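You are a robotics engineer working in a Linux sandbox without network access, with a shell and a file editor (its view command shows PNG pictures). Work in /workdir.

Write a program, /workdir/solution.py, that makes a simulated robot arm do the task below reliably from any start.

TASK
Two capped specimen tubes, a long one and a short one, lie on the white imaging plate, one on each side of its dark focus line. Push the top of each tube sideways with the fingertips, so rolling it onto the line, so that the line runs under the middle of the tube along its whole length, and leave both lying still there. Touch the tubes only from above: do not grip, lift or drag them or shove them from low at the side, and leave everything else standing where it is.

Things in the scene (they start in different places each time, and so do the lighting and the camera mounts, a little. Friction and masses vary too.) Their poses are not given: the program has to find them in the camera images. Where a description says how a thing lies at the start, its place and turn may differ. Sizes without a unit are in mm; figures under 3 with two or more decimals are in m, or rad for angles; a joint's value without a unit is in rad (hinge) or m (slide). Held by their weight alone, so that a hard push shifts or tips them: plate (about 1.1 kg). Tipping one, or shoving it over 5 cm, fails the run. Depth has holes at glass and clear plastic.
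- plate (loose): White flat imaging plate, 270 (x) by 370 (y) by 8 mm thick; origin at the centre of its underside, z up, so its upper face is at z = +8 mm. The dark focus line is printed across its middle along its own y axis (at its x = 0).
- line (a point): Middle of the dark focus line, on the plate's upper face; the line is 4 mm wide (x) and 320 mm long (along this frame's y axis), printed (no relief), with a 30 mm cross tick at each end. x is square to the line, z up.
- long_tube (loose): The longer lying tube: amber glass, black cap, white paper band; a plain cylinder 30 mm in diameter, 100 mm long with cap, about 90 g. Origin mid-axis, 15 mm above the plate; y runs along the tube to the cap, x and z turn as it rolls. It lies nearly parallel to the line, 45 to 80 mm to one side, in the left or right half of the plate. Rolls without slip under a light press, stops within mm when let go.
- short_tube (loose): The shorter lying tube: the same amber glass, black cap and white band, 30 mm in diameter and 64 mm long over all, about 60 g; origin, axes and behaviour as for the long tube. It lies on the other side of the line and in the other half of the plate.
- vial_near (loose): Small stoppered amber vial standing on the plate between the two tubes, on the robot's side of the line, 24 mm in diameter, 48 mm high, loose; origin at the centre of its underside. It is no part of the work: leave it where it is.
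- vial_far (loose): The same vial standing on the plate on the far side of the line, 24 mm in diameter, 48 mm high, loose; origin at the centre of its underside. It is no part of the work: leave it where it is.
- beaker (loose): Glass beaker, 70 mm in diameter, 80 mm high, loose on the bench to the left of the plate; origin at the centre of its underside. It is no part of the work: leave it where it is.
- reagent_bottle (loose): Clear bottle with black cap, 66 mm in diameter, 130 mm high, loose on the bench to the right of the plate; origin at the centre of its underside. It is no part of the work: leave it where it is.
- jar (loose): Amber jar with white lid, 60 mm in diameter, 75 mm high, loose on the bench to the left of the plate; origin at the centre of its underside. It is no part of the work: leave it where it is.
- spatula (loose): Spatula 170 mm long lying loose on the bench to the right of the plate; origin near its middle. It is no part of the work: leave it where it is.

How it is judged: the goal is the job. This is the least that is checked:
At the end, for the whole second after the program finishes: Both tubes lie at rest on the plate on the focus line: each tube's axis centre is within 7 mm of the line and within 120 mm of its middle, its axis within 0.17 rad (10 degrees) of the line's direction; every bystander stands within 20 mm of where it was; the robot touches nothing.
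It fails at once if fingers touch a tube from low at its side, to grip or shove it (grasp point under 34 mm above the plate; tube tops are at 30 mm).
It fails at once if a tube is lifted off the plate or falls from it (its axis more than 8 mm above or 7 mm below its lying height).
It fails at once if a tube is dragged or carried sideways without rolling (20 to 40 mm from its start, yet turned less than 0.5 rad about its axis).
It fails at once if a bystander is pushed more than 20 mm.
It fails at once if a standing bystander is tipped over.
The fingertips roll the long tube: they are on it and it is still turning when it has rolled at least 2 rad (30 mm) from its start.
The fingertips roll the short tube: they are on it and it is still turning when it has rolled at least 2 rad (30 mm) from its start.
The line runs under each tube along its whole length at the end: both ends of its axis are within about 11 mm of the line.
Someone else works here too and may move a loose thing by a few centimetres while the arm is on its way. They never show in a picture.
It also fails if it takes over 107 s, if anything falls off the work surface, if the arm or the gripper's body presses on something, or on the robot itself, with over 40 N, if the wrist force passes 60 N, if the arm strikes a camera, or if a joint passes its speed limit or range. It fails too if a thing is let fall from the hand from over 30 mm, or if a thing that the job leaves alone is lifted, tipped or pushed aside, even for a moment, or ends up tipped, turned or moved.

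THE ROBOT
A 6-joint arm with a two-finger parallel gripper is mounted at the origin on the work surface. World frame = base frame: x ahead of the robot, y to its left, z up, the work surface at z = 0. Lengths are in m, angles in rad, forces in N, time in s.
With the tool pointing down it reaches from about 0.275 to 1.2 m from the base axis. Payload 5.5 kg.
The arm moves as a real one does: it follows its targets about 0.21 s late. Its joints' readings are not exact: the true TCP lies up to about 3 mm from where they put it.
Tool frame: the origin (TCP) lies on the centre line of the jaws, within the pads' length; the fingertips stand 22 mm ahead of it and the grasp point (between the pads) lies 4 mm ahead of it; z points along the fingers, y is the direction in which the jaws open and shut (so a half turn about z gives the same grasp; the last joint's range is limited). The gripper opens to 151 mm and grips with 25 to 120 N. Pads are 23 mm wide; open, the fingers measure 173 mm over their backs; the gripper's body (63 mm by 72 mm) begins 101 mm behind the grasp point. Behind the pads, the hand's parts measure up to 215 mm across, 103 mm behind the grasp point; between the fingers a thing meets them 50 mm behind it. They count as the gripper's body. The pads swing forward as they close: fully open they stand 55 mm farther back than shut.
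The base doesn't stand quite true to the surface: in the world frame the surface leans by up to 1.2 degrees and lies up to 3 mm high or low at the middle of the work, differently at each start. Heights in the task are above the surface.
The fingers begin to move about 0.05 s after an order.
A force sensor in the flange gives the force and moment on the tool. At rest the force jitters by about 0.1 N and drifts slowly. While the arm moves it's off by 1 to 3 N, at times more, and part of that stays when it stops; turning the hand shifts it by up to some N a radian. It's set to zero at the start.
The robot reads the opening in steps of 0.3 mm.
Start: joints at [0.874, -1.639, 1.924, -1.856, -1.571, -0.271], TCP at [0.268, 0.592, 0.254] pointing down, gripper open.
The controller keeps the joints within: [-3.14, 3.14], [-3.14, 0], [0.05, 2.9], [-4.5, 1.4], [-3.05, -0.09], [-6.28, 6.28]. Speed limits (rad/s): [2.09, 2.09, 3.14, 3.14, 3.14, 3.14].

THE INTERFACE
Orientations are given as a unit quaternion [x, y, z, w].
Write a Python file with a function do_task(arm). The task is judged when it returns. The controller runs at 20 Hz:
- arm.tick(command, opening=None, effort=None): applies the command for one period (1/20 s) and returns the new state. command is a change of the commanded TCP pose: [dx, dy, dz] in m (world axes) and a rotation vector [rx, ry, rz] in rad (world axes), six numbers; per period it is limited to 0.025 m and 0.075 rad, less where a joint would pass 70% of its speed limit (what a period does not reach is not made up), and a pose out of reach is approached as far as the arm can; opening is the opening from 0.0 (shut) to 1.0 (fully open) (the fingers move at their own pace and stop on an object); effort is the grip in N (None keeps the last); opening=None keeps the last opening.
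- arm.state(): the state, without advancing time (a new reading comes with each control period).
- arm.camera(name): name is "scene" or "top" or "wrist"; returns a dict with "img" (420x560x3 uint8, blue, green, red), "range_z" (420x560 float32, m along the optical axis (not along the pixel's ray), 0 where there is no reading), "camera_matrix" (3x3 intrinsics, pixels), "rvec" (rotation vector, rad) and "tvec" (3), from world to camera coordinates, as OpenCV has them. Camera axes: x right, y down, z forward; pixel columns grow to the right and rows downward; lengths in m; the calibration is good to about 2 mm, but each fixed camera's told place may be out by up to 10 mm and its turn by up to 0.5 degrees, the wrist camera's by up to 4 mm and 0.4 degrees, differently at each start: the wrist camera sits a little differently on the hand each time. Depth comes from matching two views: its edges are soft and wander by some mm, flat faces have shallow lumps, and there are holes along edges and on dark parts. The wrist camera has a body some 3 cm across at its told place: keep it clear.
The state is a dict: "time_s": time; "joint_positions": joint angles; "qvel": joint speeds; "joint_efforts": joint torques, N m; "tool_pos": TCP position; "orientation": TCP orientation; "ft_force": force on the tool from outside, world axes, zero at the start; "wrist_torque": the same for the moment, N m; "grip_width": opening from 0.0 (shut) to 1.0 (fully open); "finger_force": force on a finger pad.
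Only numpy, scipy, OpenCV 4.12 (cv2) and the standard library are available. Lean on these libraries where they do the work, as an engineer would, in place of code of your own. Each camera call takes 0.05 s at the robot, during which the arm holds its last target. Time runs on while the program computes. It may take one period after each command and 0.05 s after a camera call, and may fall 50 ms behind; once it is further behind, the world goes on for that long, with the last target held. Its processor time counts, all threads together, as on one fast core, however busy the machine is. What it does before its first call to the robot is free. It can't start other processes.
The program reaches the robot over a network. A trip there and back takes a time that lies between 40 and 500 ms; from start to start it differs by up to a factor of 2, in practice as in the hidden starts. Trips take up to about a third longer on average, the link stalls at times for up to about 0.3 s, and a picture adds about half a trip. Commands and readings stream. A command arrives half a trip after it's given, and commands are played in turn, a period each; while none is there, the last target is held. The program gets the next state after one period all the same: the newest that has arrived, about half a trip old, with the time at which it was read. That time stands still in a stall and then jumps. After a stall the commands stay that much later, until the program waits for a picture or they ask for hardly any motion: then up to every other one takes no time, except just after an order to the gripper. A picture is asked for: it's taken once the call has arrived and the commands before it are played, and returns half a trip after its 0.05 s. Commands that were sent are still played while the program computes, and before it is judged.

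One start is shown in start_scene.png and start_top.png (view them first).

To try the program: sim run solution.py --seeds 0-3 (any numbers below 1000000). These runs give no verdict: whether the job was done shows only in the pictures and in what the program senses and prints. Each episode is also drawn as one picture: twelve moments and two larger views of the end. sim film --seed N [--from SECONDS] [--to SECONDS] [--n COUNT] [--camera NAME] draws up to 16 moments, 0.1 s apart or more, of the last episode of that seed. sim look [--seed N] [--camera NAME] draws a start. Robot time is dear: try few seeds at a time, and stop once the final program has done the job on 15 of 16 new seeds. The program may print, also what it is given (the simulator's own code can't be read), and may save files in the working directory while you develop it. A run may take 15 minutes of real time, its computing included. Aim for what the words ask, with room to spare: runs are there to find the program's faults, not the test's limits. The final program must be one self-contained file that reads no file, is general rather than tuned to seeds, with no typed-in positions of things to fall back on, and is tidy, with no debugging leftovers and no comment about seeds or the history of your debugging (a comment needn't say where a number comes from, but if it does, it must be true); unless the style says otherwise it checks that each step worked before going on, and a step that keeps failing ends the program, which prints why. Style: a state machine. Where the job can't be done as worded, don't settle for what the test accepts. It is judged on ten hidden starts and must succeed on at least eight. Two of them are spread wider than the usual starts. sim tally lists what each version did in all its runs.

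View /workdir/start_scene.png

View /workdir/start_top.png

```bash
cd /workdir; ls -la; sim --help; sim run --help; sim film --help; sim look --help; nproc; python3 -V
```

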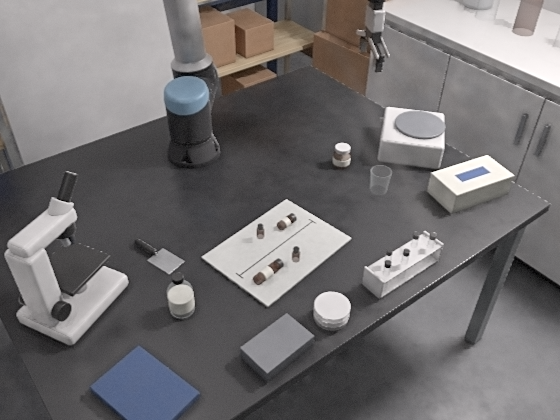

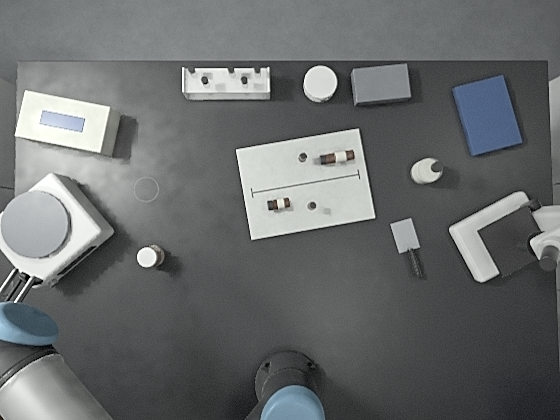

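```text
total 644
drwxr-xr-x  3 agent agent   4096 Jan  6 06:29 .
drwxr-xr-x 23 root  root    4096 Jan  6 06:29 ..
drwxr-xr-x  2 agent agent   4096 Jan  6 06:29 pics
-rw-r--r--  1 agent agent 317661 Jan  1  1970 start_scene.png
-rw-r--r--  1 agent agent 326545 Jan  1  1970 start_top.png
usage: sim [-h] {run,look,film,tally} ...

positional arguments:
  {run,look,film,tally}

options:
  -h, --help            show this help message and exit
usage: sim run [-h] [--seeds SEEDS] [--film] program

positional arguments:
  program

options:
  -h, --help     show this help message and exit
  --seeds SEEDS
  --film
usage: sim film [-h] [--seed SEED] [--from START] [--to STOP] [--n N]
                [--camera CAMERA]

options:
  -h, --help       show this help message and exit
  --seed SEED
  --from START
  --to STOP
  --n N
  --camera CAMERA
usage: sim look [-h] [--seed SEED] [--camera CAMERA]

options:
  -h, --help       show this help message and exit
  --seed SEED
  --camera CAMERA
4
Python 3.13.15
```

```bash
cd /workdir; mkdir -p d; cat > p0.py <<'E'
import numpy as np, pickle, time
def do_task(arm):
    s=arm.state(); print(s)
    out={'s':s}
    for n in ('scene','top','wrist'):
        c=arm.camera(n); out[n]=c
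        import cv2
        R=cv2.Rodrigues(np.array(c['rvec'],float))[0]
        print(n,c['camera_matrix'],R,-R.T@np.array(c['tvec']),arm.state()['time_s'])
    for i in range(10): print(arm.tick([0]*6,opening=0.0)['time_s'])
    pickle.dump(out,open('d/p0_%d.pkl'%int(time.time()*1000),'wb'))
E
sim run p0.py --seeds 0; ls d pics; for s in 1 2 3 4 5 6; do sim look --seed $s --camera top; done
```

```text
seed 0: ran (2.52 s)
  peaks (forces smoothed over 0.04 s; joint_speed as a share of its limit): {'wrist_N': 0.23, 'joint_speed': 0.0}
  printed:
    {'time_s': 0.0, 'joint_positions': array([ 0.87397605, -1.63871324,  1.92424573, -1.8562909 , -1.5708007 ,
           -0.2710624 ]), 'qvel': array([ 5.28763114e-04, -4.06276816e-04, -1.13960755e-03, -1.50277116e-04,
           -8.85244715e-04, -1.76357323e-05]), 'joint_efforts': array([-1.73548535e-02, -4.11025406e+01, -4.70875882e+01, -4.53190156e+00,
           -3.62891479e-02,  9.42970964e-03]), 'tool_pos': array([0.2684894 , 0.59194406, 0.25398753]), 'orientation': array([ 8.40538852e-01,  5.41751269e-01, -1.74578917e-05,  7.71948887e-06]), 'ft_force': array([0., 0., 0.]), 'wrist_torque': array([-5.83304669e-05, -8.20728304e-04,  4.96467086e-04]), 'finger_force': 0.0, 'grip_width': 1.0003846153846154}
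    scene [[566.41331205   0.         280.10135265]
     [  0.         566.41331205 214.67580435]
     [  0.           0.           1.        ]] [[ 0.63965523  0.76857693  0.01143165]
     [ 0.51264405 -0.41547684 -0.75138211]
     [-0.57274537  0.48648587 -0.65976833]] [ 1.52294307 -0.83088718  1.22695999] 0.1667
    top [[407.87560748   0.         282.68227247]
     [  0.         407.87560748 207.97898692]
     [  0.           0.           1.        ]] [[-0.01020156 -0.99990542 -0.00922334]
     [-0.99808135  0.01074541 -0.06097668]
     [ 0.06107002  0.00858359 -0.99809658]] [0.45175277 0.00483263 1.18957617] 0.3917
    wrist [[290.18057638   0.         282.31629284]
     [  0.         290.18057638 207.28490606]
     [  0.           0.           1.        ]] [[ 9.10930526e-01 -4.12559321e-01  6.18938568e-04]
     [-3.91963994e-01 -8.64986025e-01  3.13310395e-01]
     [-1.28723751e-01 -2.85646605e-01 -9.49650574e-01]] [0.30690886 0.66668609 0.45495451] 0.6
    0.65
    0.7
    0.7583
    0.8
    0.85
    0.9
    0.9583
    1.0
    1.05
    1.1
seed 0 drawn, picture: /workdir/pics/film_1_0.png
1 run
d:
p0_1799217007824.pkl

pics:
film_1_0.png
picture: /workdir/pics/look_1.png
picture: /workdir/pics/look_2.png
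picture: /workdir/pics/look_3.png
picture: /workdir/pics/look_4.png
picture: /workdir/pics/look_5.png
picture: /workdir/pics/look_6.png
```

```bash
cd /workdir; python3 -c "
import cv2,numpy as np,pickle,glob
ims=[cv2.imread(f'pics/look_{i}.png') for i in range(1,7)]
print(ims[0].shape)
cv2.imwrite('d/a.png',np.vstack([np.hstack(ims[:3]),np.hstack(ims[3:])]))
o=pickle.load(open(glob.glob('d/p0*')[0],'rb'))
r=[]
for n in ('scene','top','wrist'):
  z=o[n]['range_z']; r.append(np.vstack([o[n]['img'],cv2.applyColorMap(cv2.normalize(z,None,0,255,32).astype('uint8'),2)]))
cv2.imwrite('d/b.png',np.hstack(r))
"
```

View /workdir/d/a.png

View /workdir/d/b.png

```text
(420, 560, 3)
```

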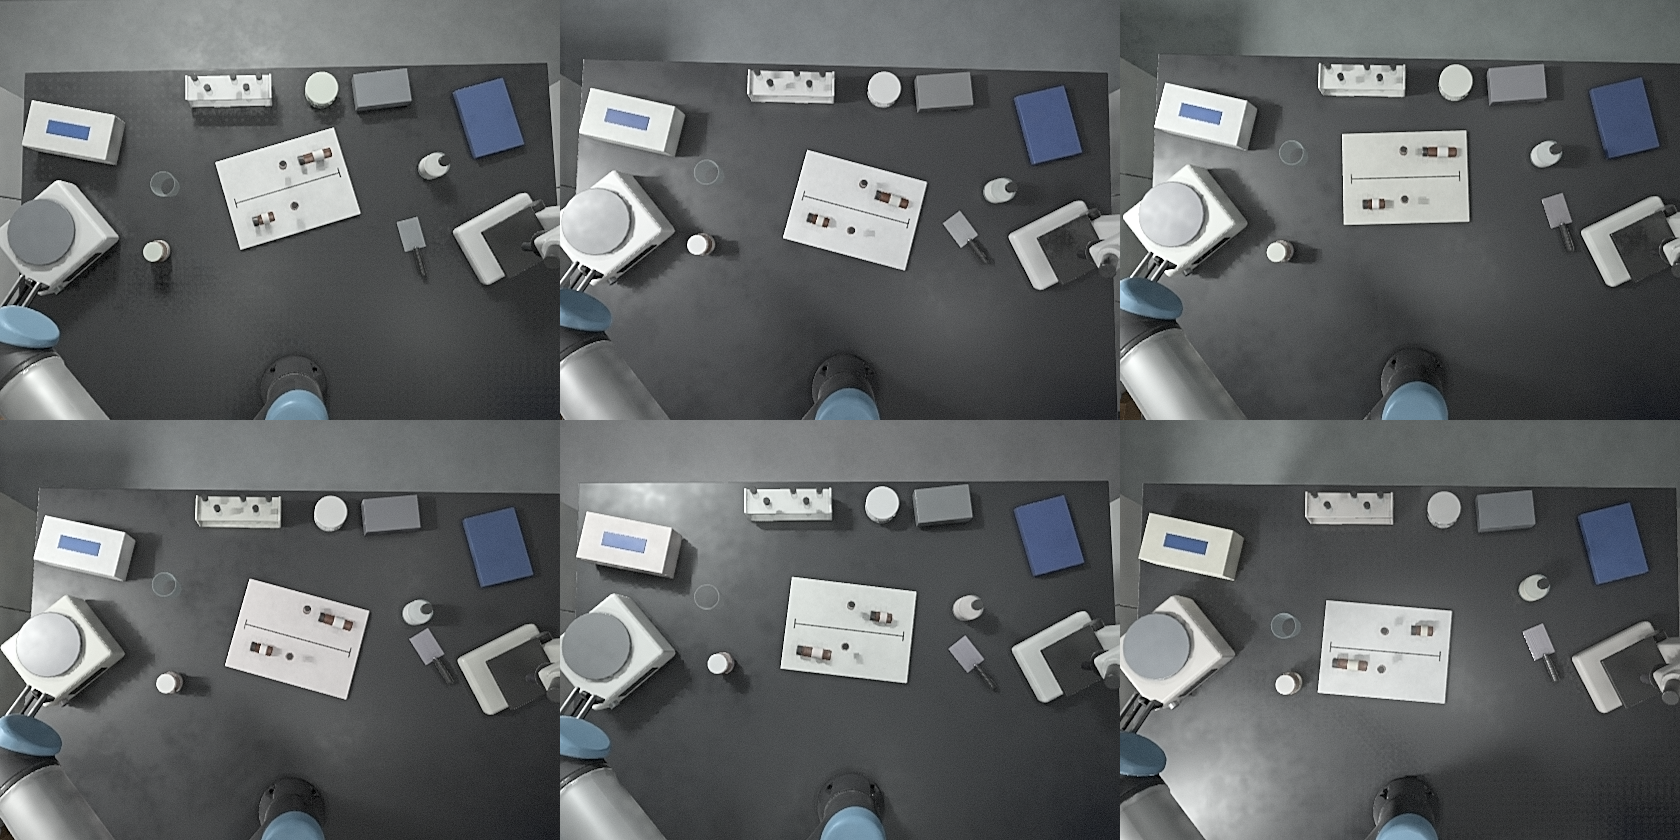

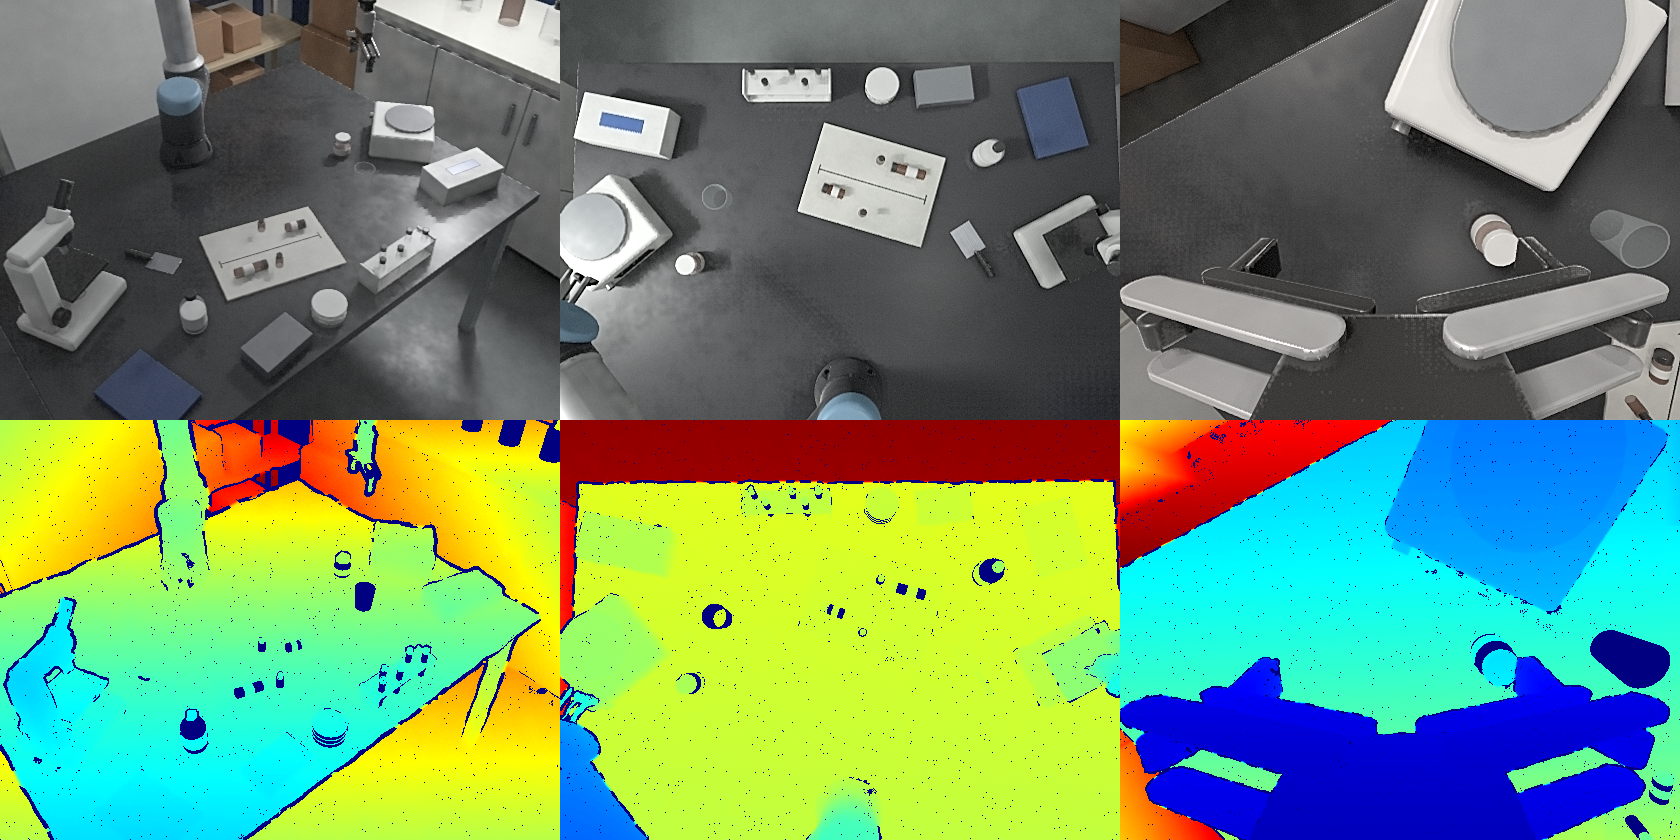

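```bash
cd /workdir; cat > p1.py <<'E'
import numpy as np, pickle, time, cv2
from scipy.spatial.transform import Rotation as Rot
def cam(c):
    R=cv2.Rodrigues(np.array(c['rvec'],float))[0]; return np.array(c['camera_matrix']),R,np.array(c['tvec'],float).ravel()
def back(c,uv,z):
    K,R,t=cam(c); C=-R.T@t
    d=np.c_[uv,np.ones(len(uv))]@np.linalg.inv(K).T@R
    return C+d*((z-C[2])/d[:,2])[:,None]
def plate(c):
    g=cv2.cvtColor(c['img'],cv2.COLOR_BGR2GRAY); best=None
    for th in range(90,240,10):
        cs,_=cv2.findContours((g>th).astype('uint8'),cv2.RETR_EXTERNAL,cv2.CHAIN_APPROX_NONE)
        for k in cs:
            if len(k)<200: continue
            P=back(c,k[:,0].astype(float),.008)[:,:2].astype('float32')
            (x,y),(w,h),a=cv2.minAreaRect(P)
            if w>h: w,h,a=h,w,a+90
            e=abs(w-.27)+abs(h-.37)+abs(1-cv2.contourArea(P)/(w*h))*.3
            if best is None or e<best[0]: best=(e,x,y,np.radians((a+90)%180-90))
    return best
def do_task(arm):
    s=arm.state(); P=np.array(s['tool_pos']); Q=Rot.from_quat(s['orientation'])
    out=[]
    def move(p,yaw,op,v=.35):
        nonlocal P,Q
        q=Rot.from_euler('z',yaw)*Rot.from_euler('x',np.pi); r=(q*Q.inv()).as_rotvec(); d=np.array(p)-P
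        n=int(max(np.linalg.norm(d)/v,np.linalg.norm(r)/.8,.4)*20*1.5)
        u=np.linspace(0,1,n+1); u=u*u*(3-2*u)
        for k in np.diff(u): arm.tick(np.r_[d*k,r*k],opening=op)
        P=np.array(p); Q=q
        for i in range(14): s=arm.tick([0]*6)
    def snap(n,tag):
        c=arm.camera(n); s=arm.state(); out.append((tag,c,s)); print(tag,s['time_s'],np.round(s['tool_pos']-P,4),s['grip_width'],s['ft_force'])
        return c
    e,x,y,a=plate(snap('top','top')); print(e,x,y,a)
    ex=np.array([np.cos(a),np.sin(a),0]); ey=np.array([-np.sin(a),np.cos(a),0]); o=np.array([x,y,0])
    move(o-ex*.06+[0,0,.25],a,0.); snap('wrist','hi')
    move(o-ex*.06+[0,0,.15],a,0.); snap('wrist','mid')
    move(o-ex*.06+ey*.09+[0,0,.09],a,0.); snap('wrist','lo0'); snap('scene','sc')
    move(o+ex*.06-ey*.09+[0,0,.09],a,0.2); snap('wrist','lo1')
    pickle.dump(out,open('d/p1_%d.pkl'%int(time.time()*1000),'wb'))
E
sim run p1.py --seeds 1-2; python3 -c "
import cv2,numpy as np,pickle,glob
r=[]
for f in sorted(glob.glob('d/p1*')):
  o=pickle.load(open(f,'rb'))
  r.append(np.hstack([c['img'] for t,c,s in o if t in('hi','mid','lo0','lo1')]))
r.append(np.hstack([cv2.applyColorMap((np.clip(c['range_z']/.55,0,1)*255).astype('uint8'),20) for t,c,s in o if t in('hi','mid','lo0','lo1')]))
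cv2.imwrite('d/b.png',np.vstack(r))
"
```

View /workdir/d/b.png

```text
seed 1: ran (10.14 s)
  peaks (forces smoothed over 0.04 s; joint_speed as a share of its limit): {'wrist_N': 1.75, 'joint_speed': 0.36}
  printed:
    top 0.15 [ 0. -0.  0.] 1.0003846153846154 [ 0.13871927 -0.03332185  0.02187995]
    0.007636691750828361 0.5756517648696899 0.01992000639438629 0.269006068156472
    hi 3.7583 [0. 0. 0.] 0.0 [-3.17383888 -0.02871105 -0.37561513]
    mid 5.2667 [-0. -0.  0.] 0.0 [-2.95902536 -0.15821876  0.82877519]
    lo0 6.775 [-0. -0.  0.] 0.0 [-2.59863105 -0.61550992  0.35104128]
    sc 6.9833 [ 0. -0.  0.] 0.0 [-2.75753779 -0.61533146 -0.07929619]
    lo1 8.7917 [-0.0001  0.     -0.    ] 0.19931034482758622 [-3.45181167  0.16950292  0.12697233]
seed 2: ran (10.27 s)
  peaks (forces smoothed over 0.04 s; joint_speed as a share of its limit): {'wrist_N': 1.75, 'joint_speed': 0.39}
  printed:
    top 0.175 [ 0. -0. -0.] 1.0003846153846154 [-0.02743559 -0.25881731  0.15647343]
    0.00834073143773234 0.524152934551239 -0.01968340575695038 -0.24627915075644016
    hi 3.7667 [0. 0. 0.] -0.0 [-1.50191889 -0.76398078  0.35071961]
    mid 5.3083 [0. 0. 0.] -0.0 [-1.3789615  -0.53809939  0.48639413]
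    lo0 6.85 [ 0. -0.  0.] 0.0 [-1.68690869 -1.52833233  0.25579952]
    sc 7.0833 [ 0. -0.  0.] 0.0 [-2.06220386 -0.92344299  0.27392759]
    lo1 8.9167 [-0.  0.  0.] 0.19931034482758622 [-1.60127744 -1.14298605 -0.18847149]
seed 1 drawn, picture: /workdir/pics/film_3_1.png
seed 2 drawn, picture: /workdir/pics/film_3_2.png
2 run
```

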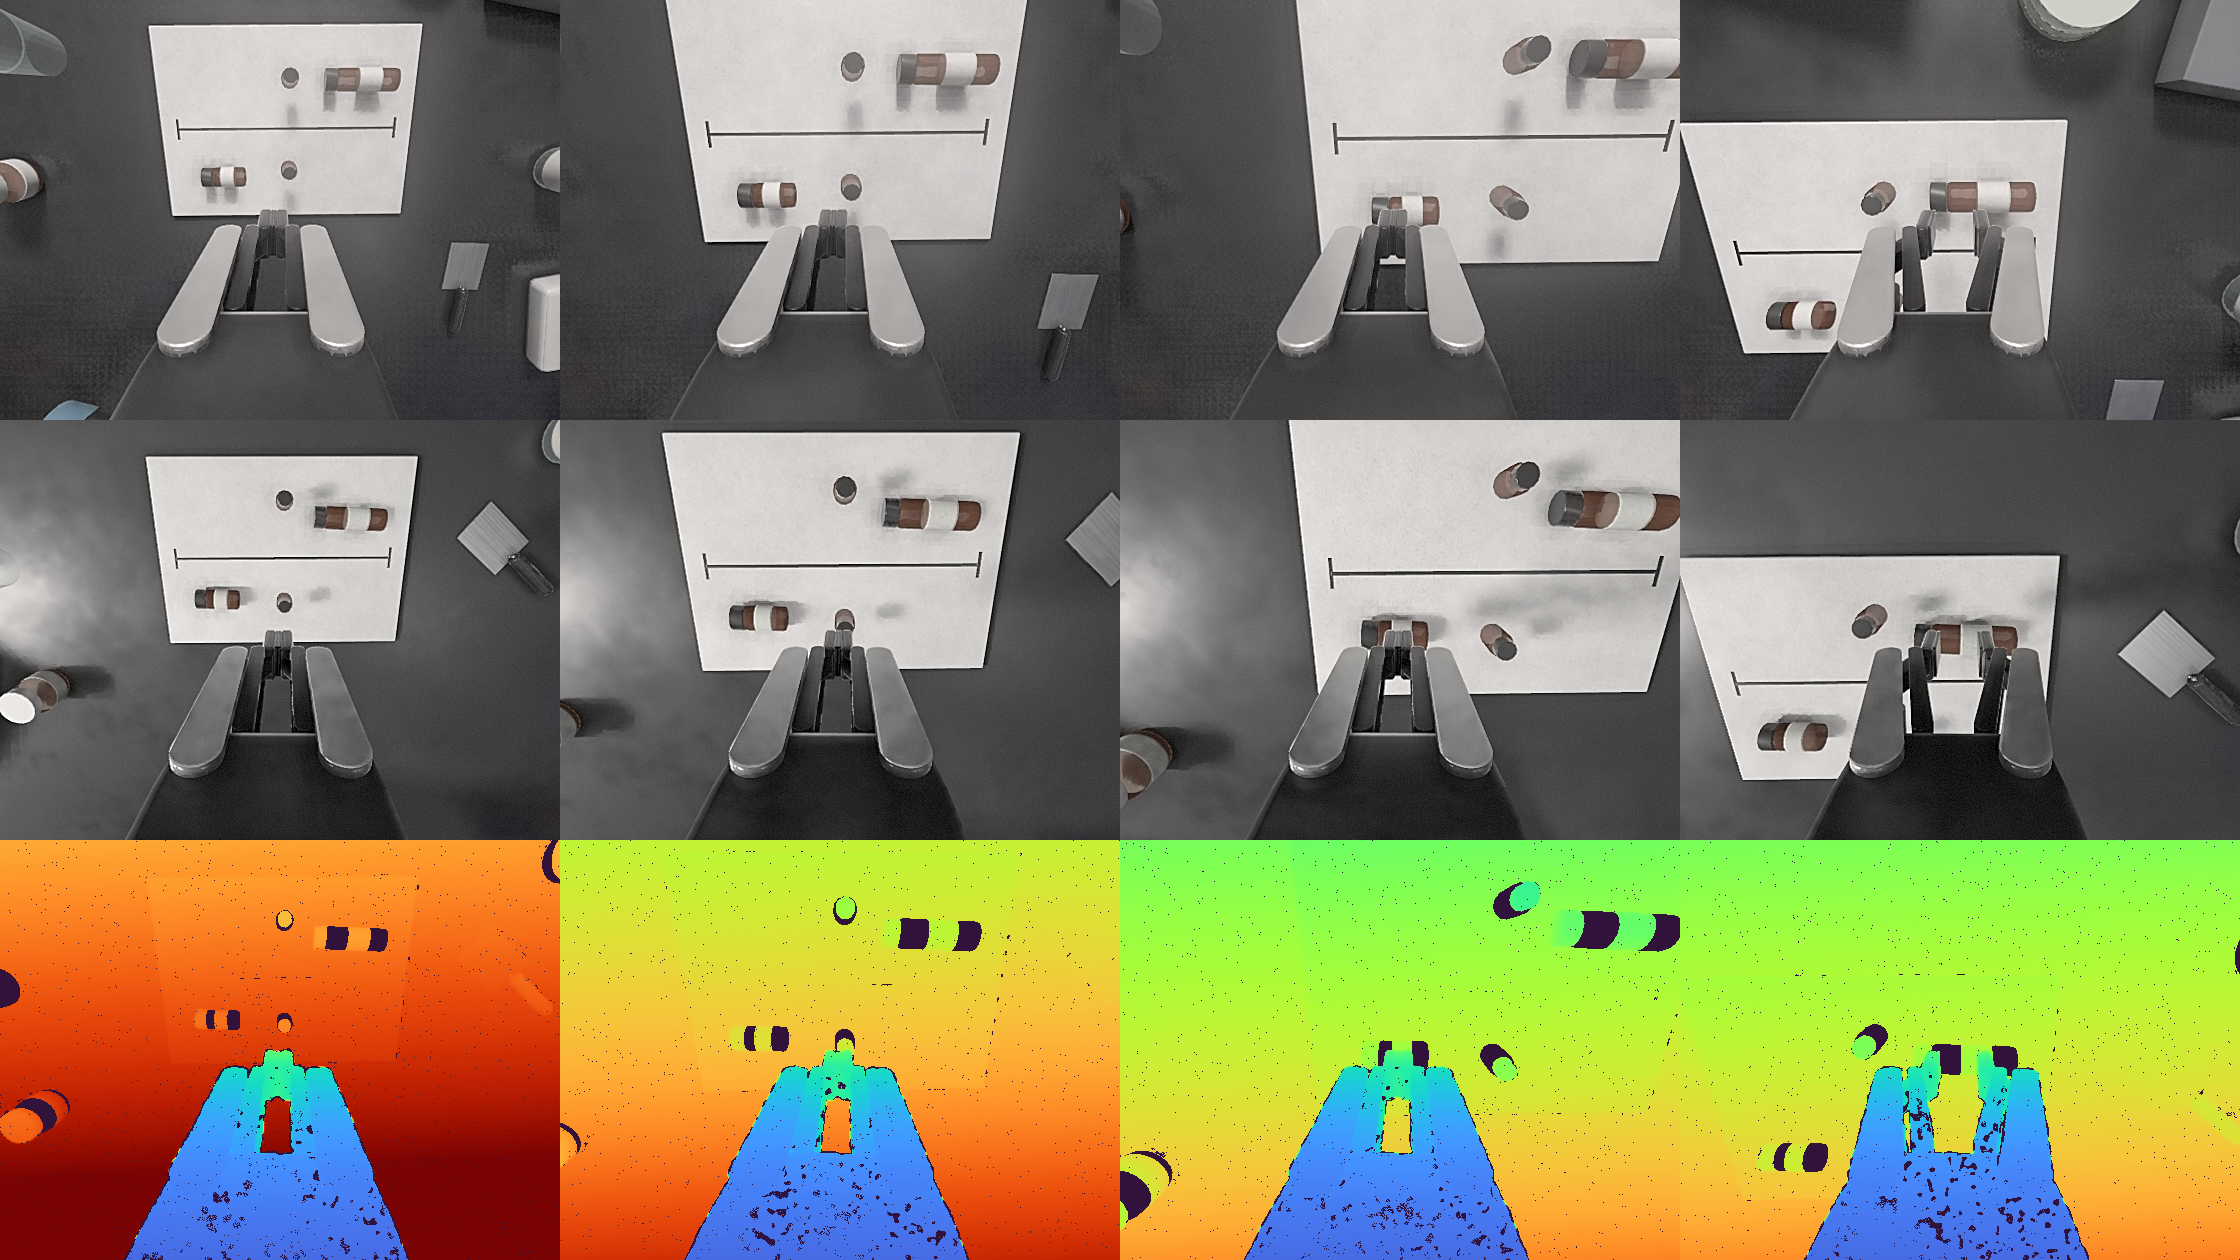

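```bash
cd /workdir; python3 -c "
import cv2,numpy as np,pickle,glob
from scipy.spatial.transform import Rotation as Rot
r=[]
for f in sorted(glob.glob('d/p1*')):
  o=pickle.load(open(f,'rb')); D={t:c for t,c,s in o}
  for t,c,s in o:
    if t in('hi','mid','lo0','lo1'):
      R=cv2.Rodrigues(np.array(c['rvec'],float))[0]; C=-R.T@np.array(c['tvec']); T=Rot.from_quat(s['orientation']).as_matrix()
      print(t,np.round(T.T@(C-s['tool_pos']),5),np.round(Rot.from_matrix(T.T@R.T).as_rotvec(),4),c['camera_matrix'][[0,0,1],[0,2,2]])
      K=c['camera_matrix']; z=c['range_z']; v,u=np.mgrid[:420,:560]
      W=(np.dstack([(u-K[0,2])/K[0,0]*z,(v-K[1,2])/K[1,1]*z,z])-c['tvec'])@R
      m=(c['img'].min(2)>170)&(abs(W[...,2]-.008)<.012)&(z>0)
      P=W[m]
      for i in range(3):
        A=np.c_[P[:,:2]-[.55,0],np.ones(len(P))]; k=np.linalg.lstsq(A,P[:,2],rcond=None)[0]; e=P[:,2]-A@k; P=P[abs(e)<2.5*e.std()]
      print('   plane',np.round(k,4),e.std())
  up=lambda a:cv2.resize(a,None,fx=4,fy=4,interpolation=cv2.INTER_CUBIC)
  r.append(np.hstack([up(D['mid']['img'][20:160,270:450]),up(D['lo1']['img'][160:300,190:370]),up(D['lo0']['img'][160:300,210:350])]))
cv2.imwrite('d/b.png',np.vstack(r))
"
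```

View /workdir/d/b.png

```text
hi [ 0.08389  0.00411 -0.20095] [-0.2506 -0.2495  1.5559] [290.18057638 282.31629284 207.28490606]
   plane [-0.02    0.0021  0.0058] 0.0008491753096408845
mid [ 0.08392  0.00409 -0.201  ] [-0.2506 -0.2496  1.5558] [290.18057638 282.31629284 207.28490606]
   plane [-0.0196  0.0024  0.0059] 0.0007435148177864318
lo0 [ 0.08392  0.00416 -0.201  ] [-0.2506 -0.2495  1.5558] [290.18057638 282.31629284 207.28490606]
   plane [-0.0202  0.0022  0.0057] 0.0006934573818312894
lo1 [ 0.0839   0.0041  -0.20097] [-0.2506 -0.2495  1.5559] [290.18057638 282.31629284 207.28490606]
   plane [-0.0198  0.0022  0.0068] 0.0006724115983133109
hi [ 0.08389  0.0041  -0.20095] [-0.2506 -0.2495  1.5558] [290.18057638 282.31629284 207.28490606]
   plane [0.0036 0.0028 0.0051] 0.001645002806092976
mid [ 0.08392  0.00414 -0.20101] [-0.2506 -0.2495  1.5559] [290.18057638 282.31629284 207.28490606]
   plane [0.0014 0.013  0.0055] 0.0007523505951174572
lo0 [ 0.08392  0.00417 -0.20097] [-0.2506 -0.2496  1.5559] [290.18057638 282.31629284 207.28490606]
   plane [0.0009 0.0127 0.0056] 0.0007102400465349093
lo1 [ 0.08389  0.00407 -0.20097] [-0.2506 -0.2495  1.5559] [290.18057638 282.31629284 207.28490606]
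   plane [0.0019 0.013  0.0056] 0.0006718313076059422
```

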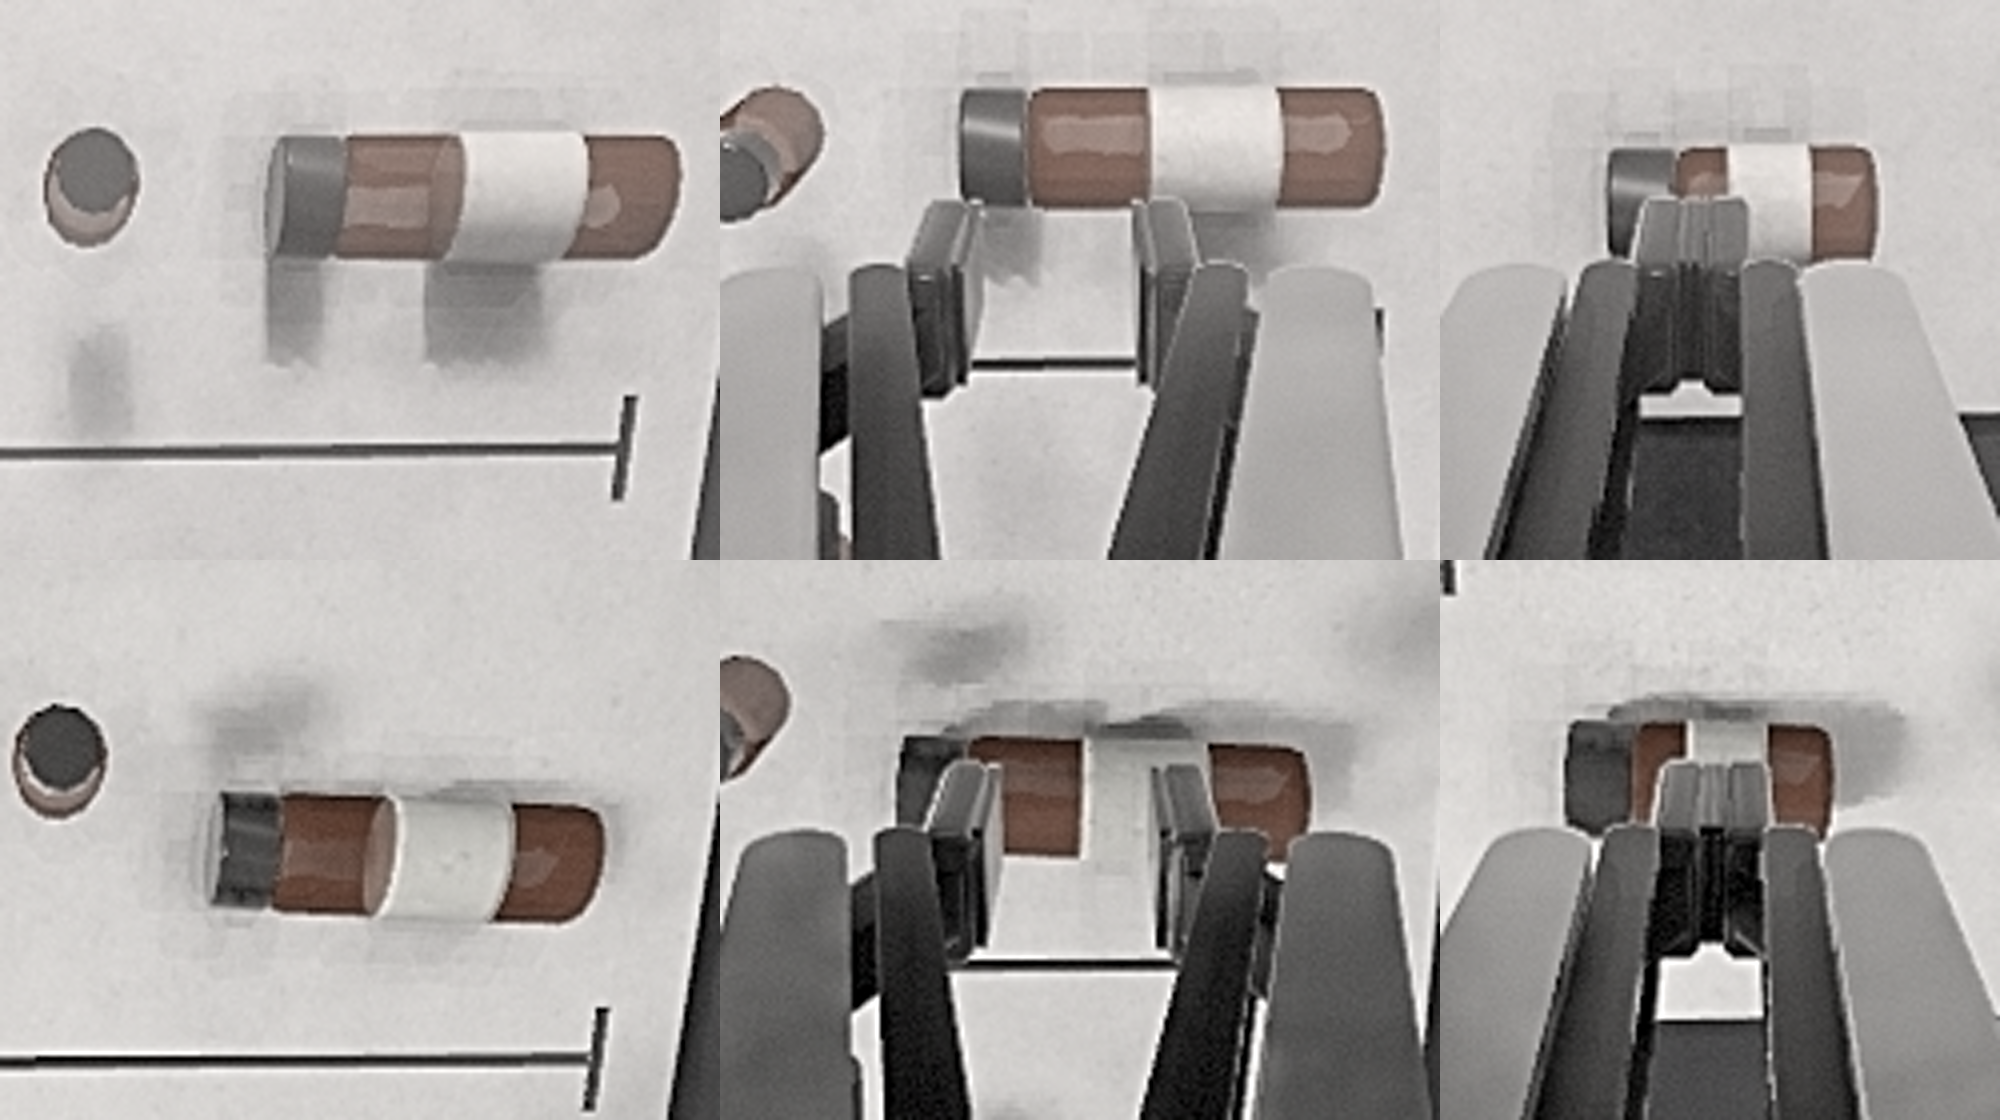

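```bash
cd /workdir; cat > per.py <<'E'
from dataclasses import dataclass

import cv2
import numpy as np
from scipy.optimize import least_squares
from scipy.spatial.transform import Rotation

# Things (m)
PLATE_SIZE = (0.270, 0.370)
PLATE_THICKNESS = 0.008
LINE_HALF_LENGTH = 0.160
RADIUS = 0.015
TUBE_LENGTHS = {"long": 0.100, "short": 0.064}
CAP_LENGTH = 0.016
BAND_SPAN = (0.46, 0.76)        # paper band, as shares of the length from the cap's end

# Hand (m)
TIP_AHEAD = 0.022               # fingertips ahead of the TCP
PAD_HALF_WIDTH = 0.0115


class StepFailed(Exception):
    """A step did not have the result it should have."""


# ---------------------------------------------------------------- geometry

@dataclass
class Frame:
    """The plate's frame: origin on the line, x square to it, y along it, z out of the plate."""
    origin: np.ndarray
    axes: np.ndarray

    def to_world(self, points):
        return self.origin + np.asarray(points) @ self.axes.T

    def to_local(self, points):
        return (np.asarray(points) - self.origin) @ self.axes

    def moved(self, shift, rotvec):
        return Frame(self.to_world(shift), self.axes @ Rotation.from_rotvec(rotvec).as_matrix())


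@dataclass
class Tube:
    """A tube in the plate's frame; yaw is the turn of its axis from the line's direction."""
    length: float
    x: float
    y: float
    yaw: float

    @property
    def centre(self):
        return np.array([self.x, self.y, RADIUS])

    @property
    def across(self):
        return np.array([np.cos(self.yaw), np.sin(self.yaw), 0.0])

    @property
    def along(self):
        return np.array([-np.sin(self.yaw), np.cos(self.yaw), 0.0])


class View:
    """One picture with its depth and camera pose; `shift` corrects the camera's told place."""

    def __init__(self, shot, shift=(0.0, 0.0, 0.0)):
        self.image = shot["img"]
        self.depth = shot["range_z"]
        self.matrix = np.asarray(shot["camera_matrix"], float)
        self.rotation = cv2.Rodrigues(np.asarray(shot["rvec"], float))[0]
        self.eye = -self.rotation.T @ np.ravel(shot["tvec"]) + shift
        self.grey = cv2.cvtColor(self.image, cv2.COLOR_BGR2GRAY).astype(np.float32)

    def rays(self, pixels):
        """World rays through pixels, scaled to unit depth."""
        pixels = np.asarray(pixels, float)
        return np.c_[pixels, np.ones(len(pixels))] @ np.linalg.inv(self.matrix).T @ self.rotation

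    def pixels(self, points):
        image_points = (points - self.eye) @ self.rotation.T @ self.matrix.T
        return image_points[..., :2] / image_points[..., 2:]

    def on_plane(self, pixels, frame):
        """Where the rays through pixels meet the frame's xy plane, in that frame."""
        eye, rays = frame.to_local(self.eye), self.rays(pixels) @ frame.axes
        return eye - rays * eye[2] / rays[:, 2:]

    def cloud(self, step):
        rows, cols = np.nonzero(self.depth[::step, ::step])
        rows, cols = rows * step, cols * step
        return self.eye + self.rays(np.c_[cols, rows]) * self.depth[rows, cols, None]

    def resample(self, layer, frame, xs, ys, z):
        """An image layer as it falls on the grid xs (rows) by ys (columns) at height z."""
        grid = np.stack(np.broadcast_arrays(xs[:, None], ys[None, :], z), axis=-1)
        where = self.pixels(frame.to_world(grid)).astype(np.float32)
        return cv2.remap(layer, where, None, cv2.INTER_LINEAR)

    def amber(self):
        """How much redder each pixel is than the white plate."""
        colour = self.image.astype(np.float32)
        bright = (self.grey > 0.8 * np.percentile(self.grey, 95))[::4, ::4]
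        white = np.median(colour[::4, ::4][bright], axis=0)
        blue, green, red = cv2.split(colour / white)
        return red - (blue + green) / 2


# -------------------------------------------------------------- perception

def find_plate(view):
    """Rough pose of the plate: the bright outline with the plate's shape and size."""
    level = Frame(np.array([0.0, 0.0, PLATE_THICKNESS]), np.eye(3))
    candidates = []
    for threshold in range(80, 250, 10):
        bright = (view.grey > threshold).astype(np.uint8)
        for contour in cv2.findContours(bright, cv2.RETR_EXTERNAL, cv2.CHAIN_APPROX_NONE)[0]:
            if len(contour) < 200:
                continue
            outline = view.on_plane(contour[:, 0], level)[:, :2].astype(np.float32)
            centre, (width, length), angle = cv2.minAreaRect(outline)
            if width > length:
                width, length, angle = length, width, angle + 90
            unfilled = 1 - cv2.contourArea(outline) / max(width * length, 1e-9)
            misfit = abs(width - PLATE_SIZE[0]) + abs(length - PLATE_SIZE[1]) + 0.3 * unfilled
            candidates.append((misfit, centre, np.radians((angle + 90) % 180 - 90)))
    if not candidates or min(candidates)[0] > 0.08:
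        raise StepFailed("the plate is not to be seen")
    _, centre, yaw = min(candidates)
    return level.moved([*centre, 0.0], [0.0, 0.0, yaw])


def fit_surface(view, frame):
    """Lay the frame on the plate's upper face, as the depth shows it."""
    points = frame.to_local(view.cloud(3))
    points = points[np.all(np.abs(points) < [0.115, 0.165, 0.02], axis=1)]
    if len(points) < 500:
        raise StepFailed("too little depth on the plate")
    design = np.c_[points[:, :2], np.ones(len(points))]
    plane = np.array([0.0, 0.0, np.median(points[:, 2])])
    for limit in (0.005, 0.003, 0.002, 0.002):
        near = np.abs(points[:, 2] - design @ plane) < limit
        plane = np.linalg.lstsq(design[near], points[near, 2], rcond=None)[0]
    return frame.moved([0.0, 0.0, plane[2]], [plane[1], -plane[0], 0.0])


def fit_line(view, frame):
    """Lay the frame's y axis on the focus line: a thin dark ridge with plate on both sides."""
    step, flank = 0.0005, 12
    xs, ys = np.arange(-0.07, 0.07, step), np.arange(-LINE_HALF_LENGTH, LINE_HALF_LENGTH, 0.002)
    grey = view.resample(view.grey, frame, xs, ys, 0.0)
    beside = np.minimum(np.roll(grey, flank, 0), np.roll(grey, -flank, 0))
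    ridge = np.clip((beside - grey) / (beside + 1), 0, None)
    ridge[beside < 0.6 * np.percentile(grey, 90)] = 0
    ridge[:flank] = ridge[-flank:] = 0
    peaks = cv2.blur(ridge, (1, 7)).argmax(0)
    points = []
    for column, row in enumerate(peaks):
        window = slice(max(row - 8, 0), row + 9)
        if ridge[row, column] > 0.25:
            points.append((np.average(xs[window], weights=ridge[window, column]), ys[column]))
    if len(points) < 25:
        raise StepFailed("the focus line is not to be seen")
    x, y = np.transpose(points)
    slopes = np.arange(-0.3, 0.3, 0.005)
    offsets = x - slopes[:, None] * y
    votes = (np.abs(offsets[:, ::3, None] - offsets[:, None, :]) < 0.001).sum(2)
    i, j = np.unravel_index(votes.argmax(), votes.shape)
    line = (slopes[i], offsets[i, 3 * j])
    for limit in (0.0015, 0.0008):
        near = np.abs(x - np.polyval(line, y)) < limit
        if near.sum() < 25:
            raise StepFailed("the focus line is not clear")
        line = np.polyfit(y[near], x[near], 1)
    return frame.moved([line[1], 0.0, 0.0], [0.0, 0.0, -np.arctan(line[0])])


def glass_spans(length):
    """The two stretches of bare glass along a tube, from its middle, with the cap toward +y."""
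    half = length / 2
    return [(-half, half - BAND_SPAN[1] * length), (half - BAND_SPAN[0] * length, half - CAP_LENGTH)]


def find_tube(view, frame, length, expected=None):
    """Match the tube's pattern of bare glass on the plate, or near where it is expected."""
    step = 0.001
    amber = view.amber()
    if expected is None:
        xs, ys = np.arange(-0.16, 0.16, step), np.arange(-0.23, 0.23, step)
    else:
        xs = expected.x + np.arange(-0.08, 0.08, step)
        ys = expected.y + np.arange(-0.11, 0.11, step)
    seen = np.clip(view.resample(amber, frame, xs, ys, RADIUS) / 0.12, 0, 1).astype(np.float32)
    u, v = np.meshgrid(np.arange(-26, 27) * step, np.arange(-58, 59) * step, indexing="ij")
    matches = []
    for cap_side in (1, -1):
        for yaw in (-0.3, -0.15, 0.0, 0.15, 0.3):
            across = u * np.cos(yaw) + v * np.sin(yaw)
            along = cap_side * (v * np.cos(yaw) - u * np.sin(yaw))
            pattern = sum((np.abs(across) < RADIUS) & (along > a) & (along < b)
                          for a, b in glass_spans(length)).astype(np.float32)
            common = cv2.matchTemplate(seen, pattern, cv2.TM_CCORR)
            total = cv2.matchTemplate(seen, np.ones_like(pattern), cv2.TM_CCORR)
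            overlap = 2 * common / (total + pattern.sum())
            _, score, _, (column, row) = cv2.minMaxLoc(overlap)
            matches.append((score, xs[row + 26], ys[column + 58], yaw, cap_side))
    score, x, y, yaw, cap_side = max(matches)
    if DBG: print('   score',round(score,2),cap_side)
    if score < 0.6:
        raise StepFailed(f"the {length * 1000:.0f} mm tube is not to be seen")
    tube = Tube(length, x, y, yaw)
    for _ in range(2):
        tube = fit_outline(view, amber, frame, tube, cap_side)
    return tube


def fit_outline(view, amber, frame, tube, cap_side):
    """Refine place and turn so that the rays along the glass's two edges graze the cylinder."""
    step = 0.00025
    own = frame.moved(tube.centre, [0.0, 0.0, tube.yaw])
    ys = np.concatenate([cap_side * np.arange(a + 0.003, b - 0.003, 0.001)
                         for a, b in glass_spans(tube.length)])
    reach = np.arange(0.008, 0.026, step)
    edges = []
    for side in (1, -1):
        for y, profile in zip(ys, view.resample(amber, own, side * reach, ys, 0.0).T):
            level = np.percentile(profile[:20], 70) / 2
            outside = np.flatnonzero(profile < level)
            if level > 0.04 and len(outside) and outside[0] > 0:
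                i = outside[0]
                edge = reach[i] - step * (level - profile[i]) / (profile[i - 1] - profile[i])
                edges.append((side * edge, y, 0.0))
    if len(edges) < len(ys):
        raise StepFailed("a tube's outline is not clear")
    edges = np.array(edges)
    eye = own.to_local(view.eye)

    def gaps(guess):
        x, yaw, radius = guess
        normals = np.cross([-np.sin(yaw), np.cos(yaw), 0.0], eye - edges)
        distance = normals @ (eye - [x, 0.0, 0.0]) / np.linalg.norm(normals, axis=1)
        return np.abs(distance) - radius

    fit = least_squares(gaps, [0.0, 0.0, RADIUS], loss="cauchy", f_scale=0.0004, x_scale=[1, 30, 1])
    x, yaw, radius = fit.x
    if DBG: print('   r',round(radius*1e3,2),len(edges),2*len(ys),round(np.median(abs(fit.fun))*1e3,2))
    if abs(radius - RADIUS) > 0.0025:
        raise StepFailed("a tube's outline does not fit its diameter")
    return Tube(tube.length, *(tube.centre + x * tube.across)[:2], tube.yaw + yaw)
DBG=False
E
cat > t1.py <<'E'
import pickle,glob,time,per
from per import *
per.DBG=True
for f in sorted(glob.glob('d/p1*')):
  o=pickle.load(open(f,'rb')); D={t:c for t,c,s in o}
  F=find_plate(View(D['top']))
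  for t in ('hi','mid','lo0','lo1'):
    t0=time.process_time()
    v=View(D[t]); F=fit_line(v,fit_surface(v,F)); print(t,F.origin.round(4),Rotation.from_matrix(F.axes).as_rotvec().round(4),time.process_time()-t0)
    for n,L in TUBE_LENGTHS.items():
      try: T=find_tube(v,F,L); print('  ',n,round(T.x*1e3,1),round(T.y*1e3,1),round(np.degrees(T.yaw),2),time.process_time()-t0)
      except StepFailed as e: print('  ',e)
E
python3 t1.py
```

```text
hi [0.5761 0.02   0.0053] [0.0047 0.0194 0.2777] 0.04268867899999984
   score 0.74 1
   r 14.56 74 86 0.06
   r 14.57 72 86 0.05
   long 64.6 -115.0 -0.45 0.13161464300000003
   score 0.74 1
   r 14.2 35 36 0.08
   r 14.19 35 36 0.08
   short -68.8 86.0 0.19 0.19799339999999988
mid [0.5761 0.02   0.0055] [0.0053 0.0194 0.2776] 0.01785458899999992
   score 0.75 1
   r 14.47 74 86 0.08
   r 14.48 73 86 0.07
   long 64.5 -116.0 -0.6 0.08883451599999992
   score 0.79 1
   r 14.12 36 36 0.12
   r 14.12 36 36 0.11
   short -69.0 87.0 0.33 0.15415451400000002
lo0 [0.5764 0.0201 0.0052] [0.005  0.0198 0.278 ] 0.02037213900000001
   score 0.56 1
   the 100 mm tube is not to be seen
   score 0.66 1
   r 13.52 28 36 0.08
   r 13.53 28 36 0.08
   short -68.3 83.0 -0.15 0.14767615999999983
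lo1 [0.5752 0.0198 0.0063] [0.0047 0.0193 0.2771] 0.015815794000000105
   score 0.85 1
   r 14.27 86 86 0.06
   r 14.28 86 86 0.05
   long 64.8 -114.0 -0.49 0.09657970299999996
   score 0.68 1
   r 14.19 34 36 0.28
   r 13.46 33 36 0.49
   short -70.1 89.2 0.67 0.1790038060000001
hi [ 0.5112 -0.0164  0.0052] [ 1.300e-02  1.000e-04 -2.412e-01] 0.027980955000000085
   score 0.85 1
   r 14.25 85 86 0.08
   r 14.18 86 86 0.09
   long 54.5 -99.0 -2.48 0.11290068499999983
   score 0.76 1
   r 14.11 36 36 0.09
   r 13.94 36 36 0.08
   short -58.7 96.1 -1.89 0.18989606800000014
mid [ 0.5111 -0.0164  0.0052] [ 1.300e-02 -2.000e-04 -2.413e-01] 0.02077275200000006
   score 0.87 1
   r 14.28 86 86 0.06
   r 14.25 86 86 0.08
   long 54.6 -99.0 -2.47 0.10453026300000001
   score 0.8 1
   r 14.09 36 36 0.1
   r 13.97 36 36 0.08
   short -59.0 97.1 -1.58 0.1883222149999999
lo0 [ 0.511  -0.0164  0.0054] [ 0.0127  0.0009 -0.2408] 0.02869277499999967
   score 0.85 1
   r 14.2 84 86 0.15
   r 14.18 85 86 0.18
   long 54.2 -105.0 -2.54 0.11660538900000006
   score 0.74 1
   r 11.89 29 36 0.11
   a tube's outline does not fit its diameter
lo1 [ 0.511  -0.0164  0.0053] [ 0.0133 -0.0005 -0.2412] 0.012364335000000004
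   score 0.79 -1
   r 14.41 67 86 0.07
   r 14.39 62 86 0.07
   long 53.8 -119.0 -2.49 0.0992677470000003
   score 0.65 1
   r 13.6 34 36 0.31
   r 13.1 30 36 0.12
   short -60.3 100.8 -1.75 0.186200017
```

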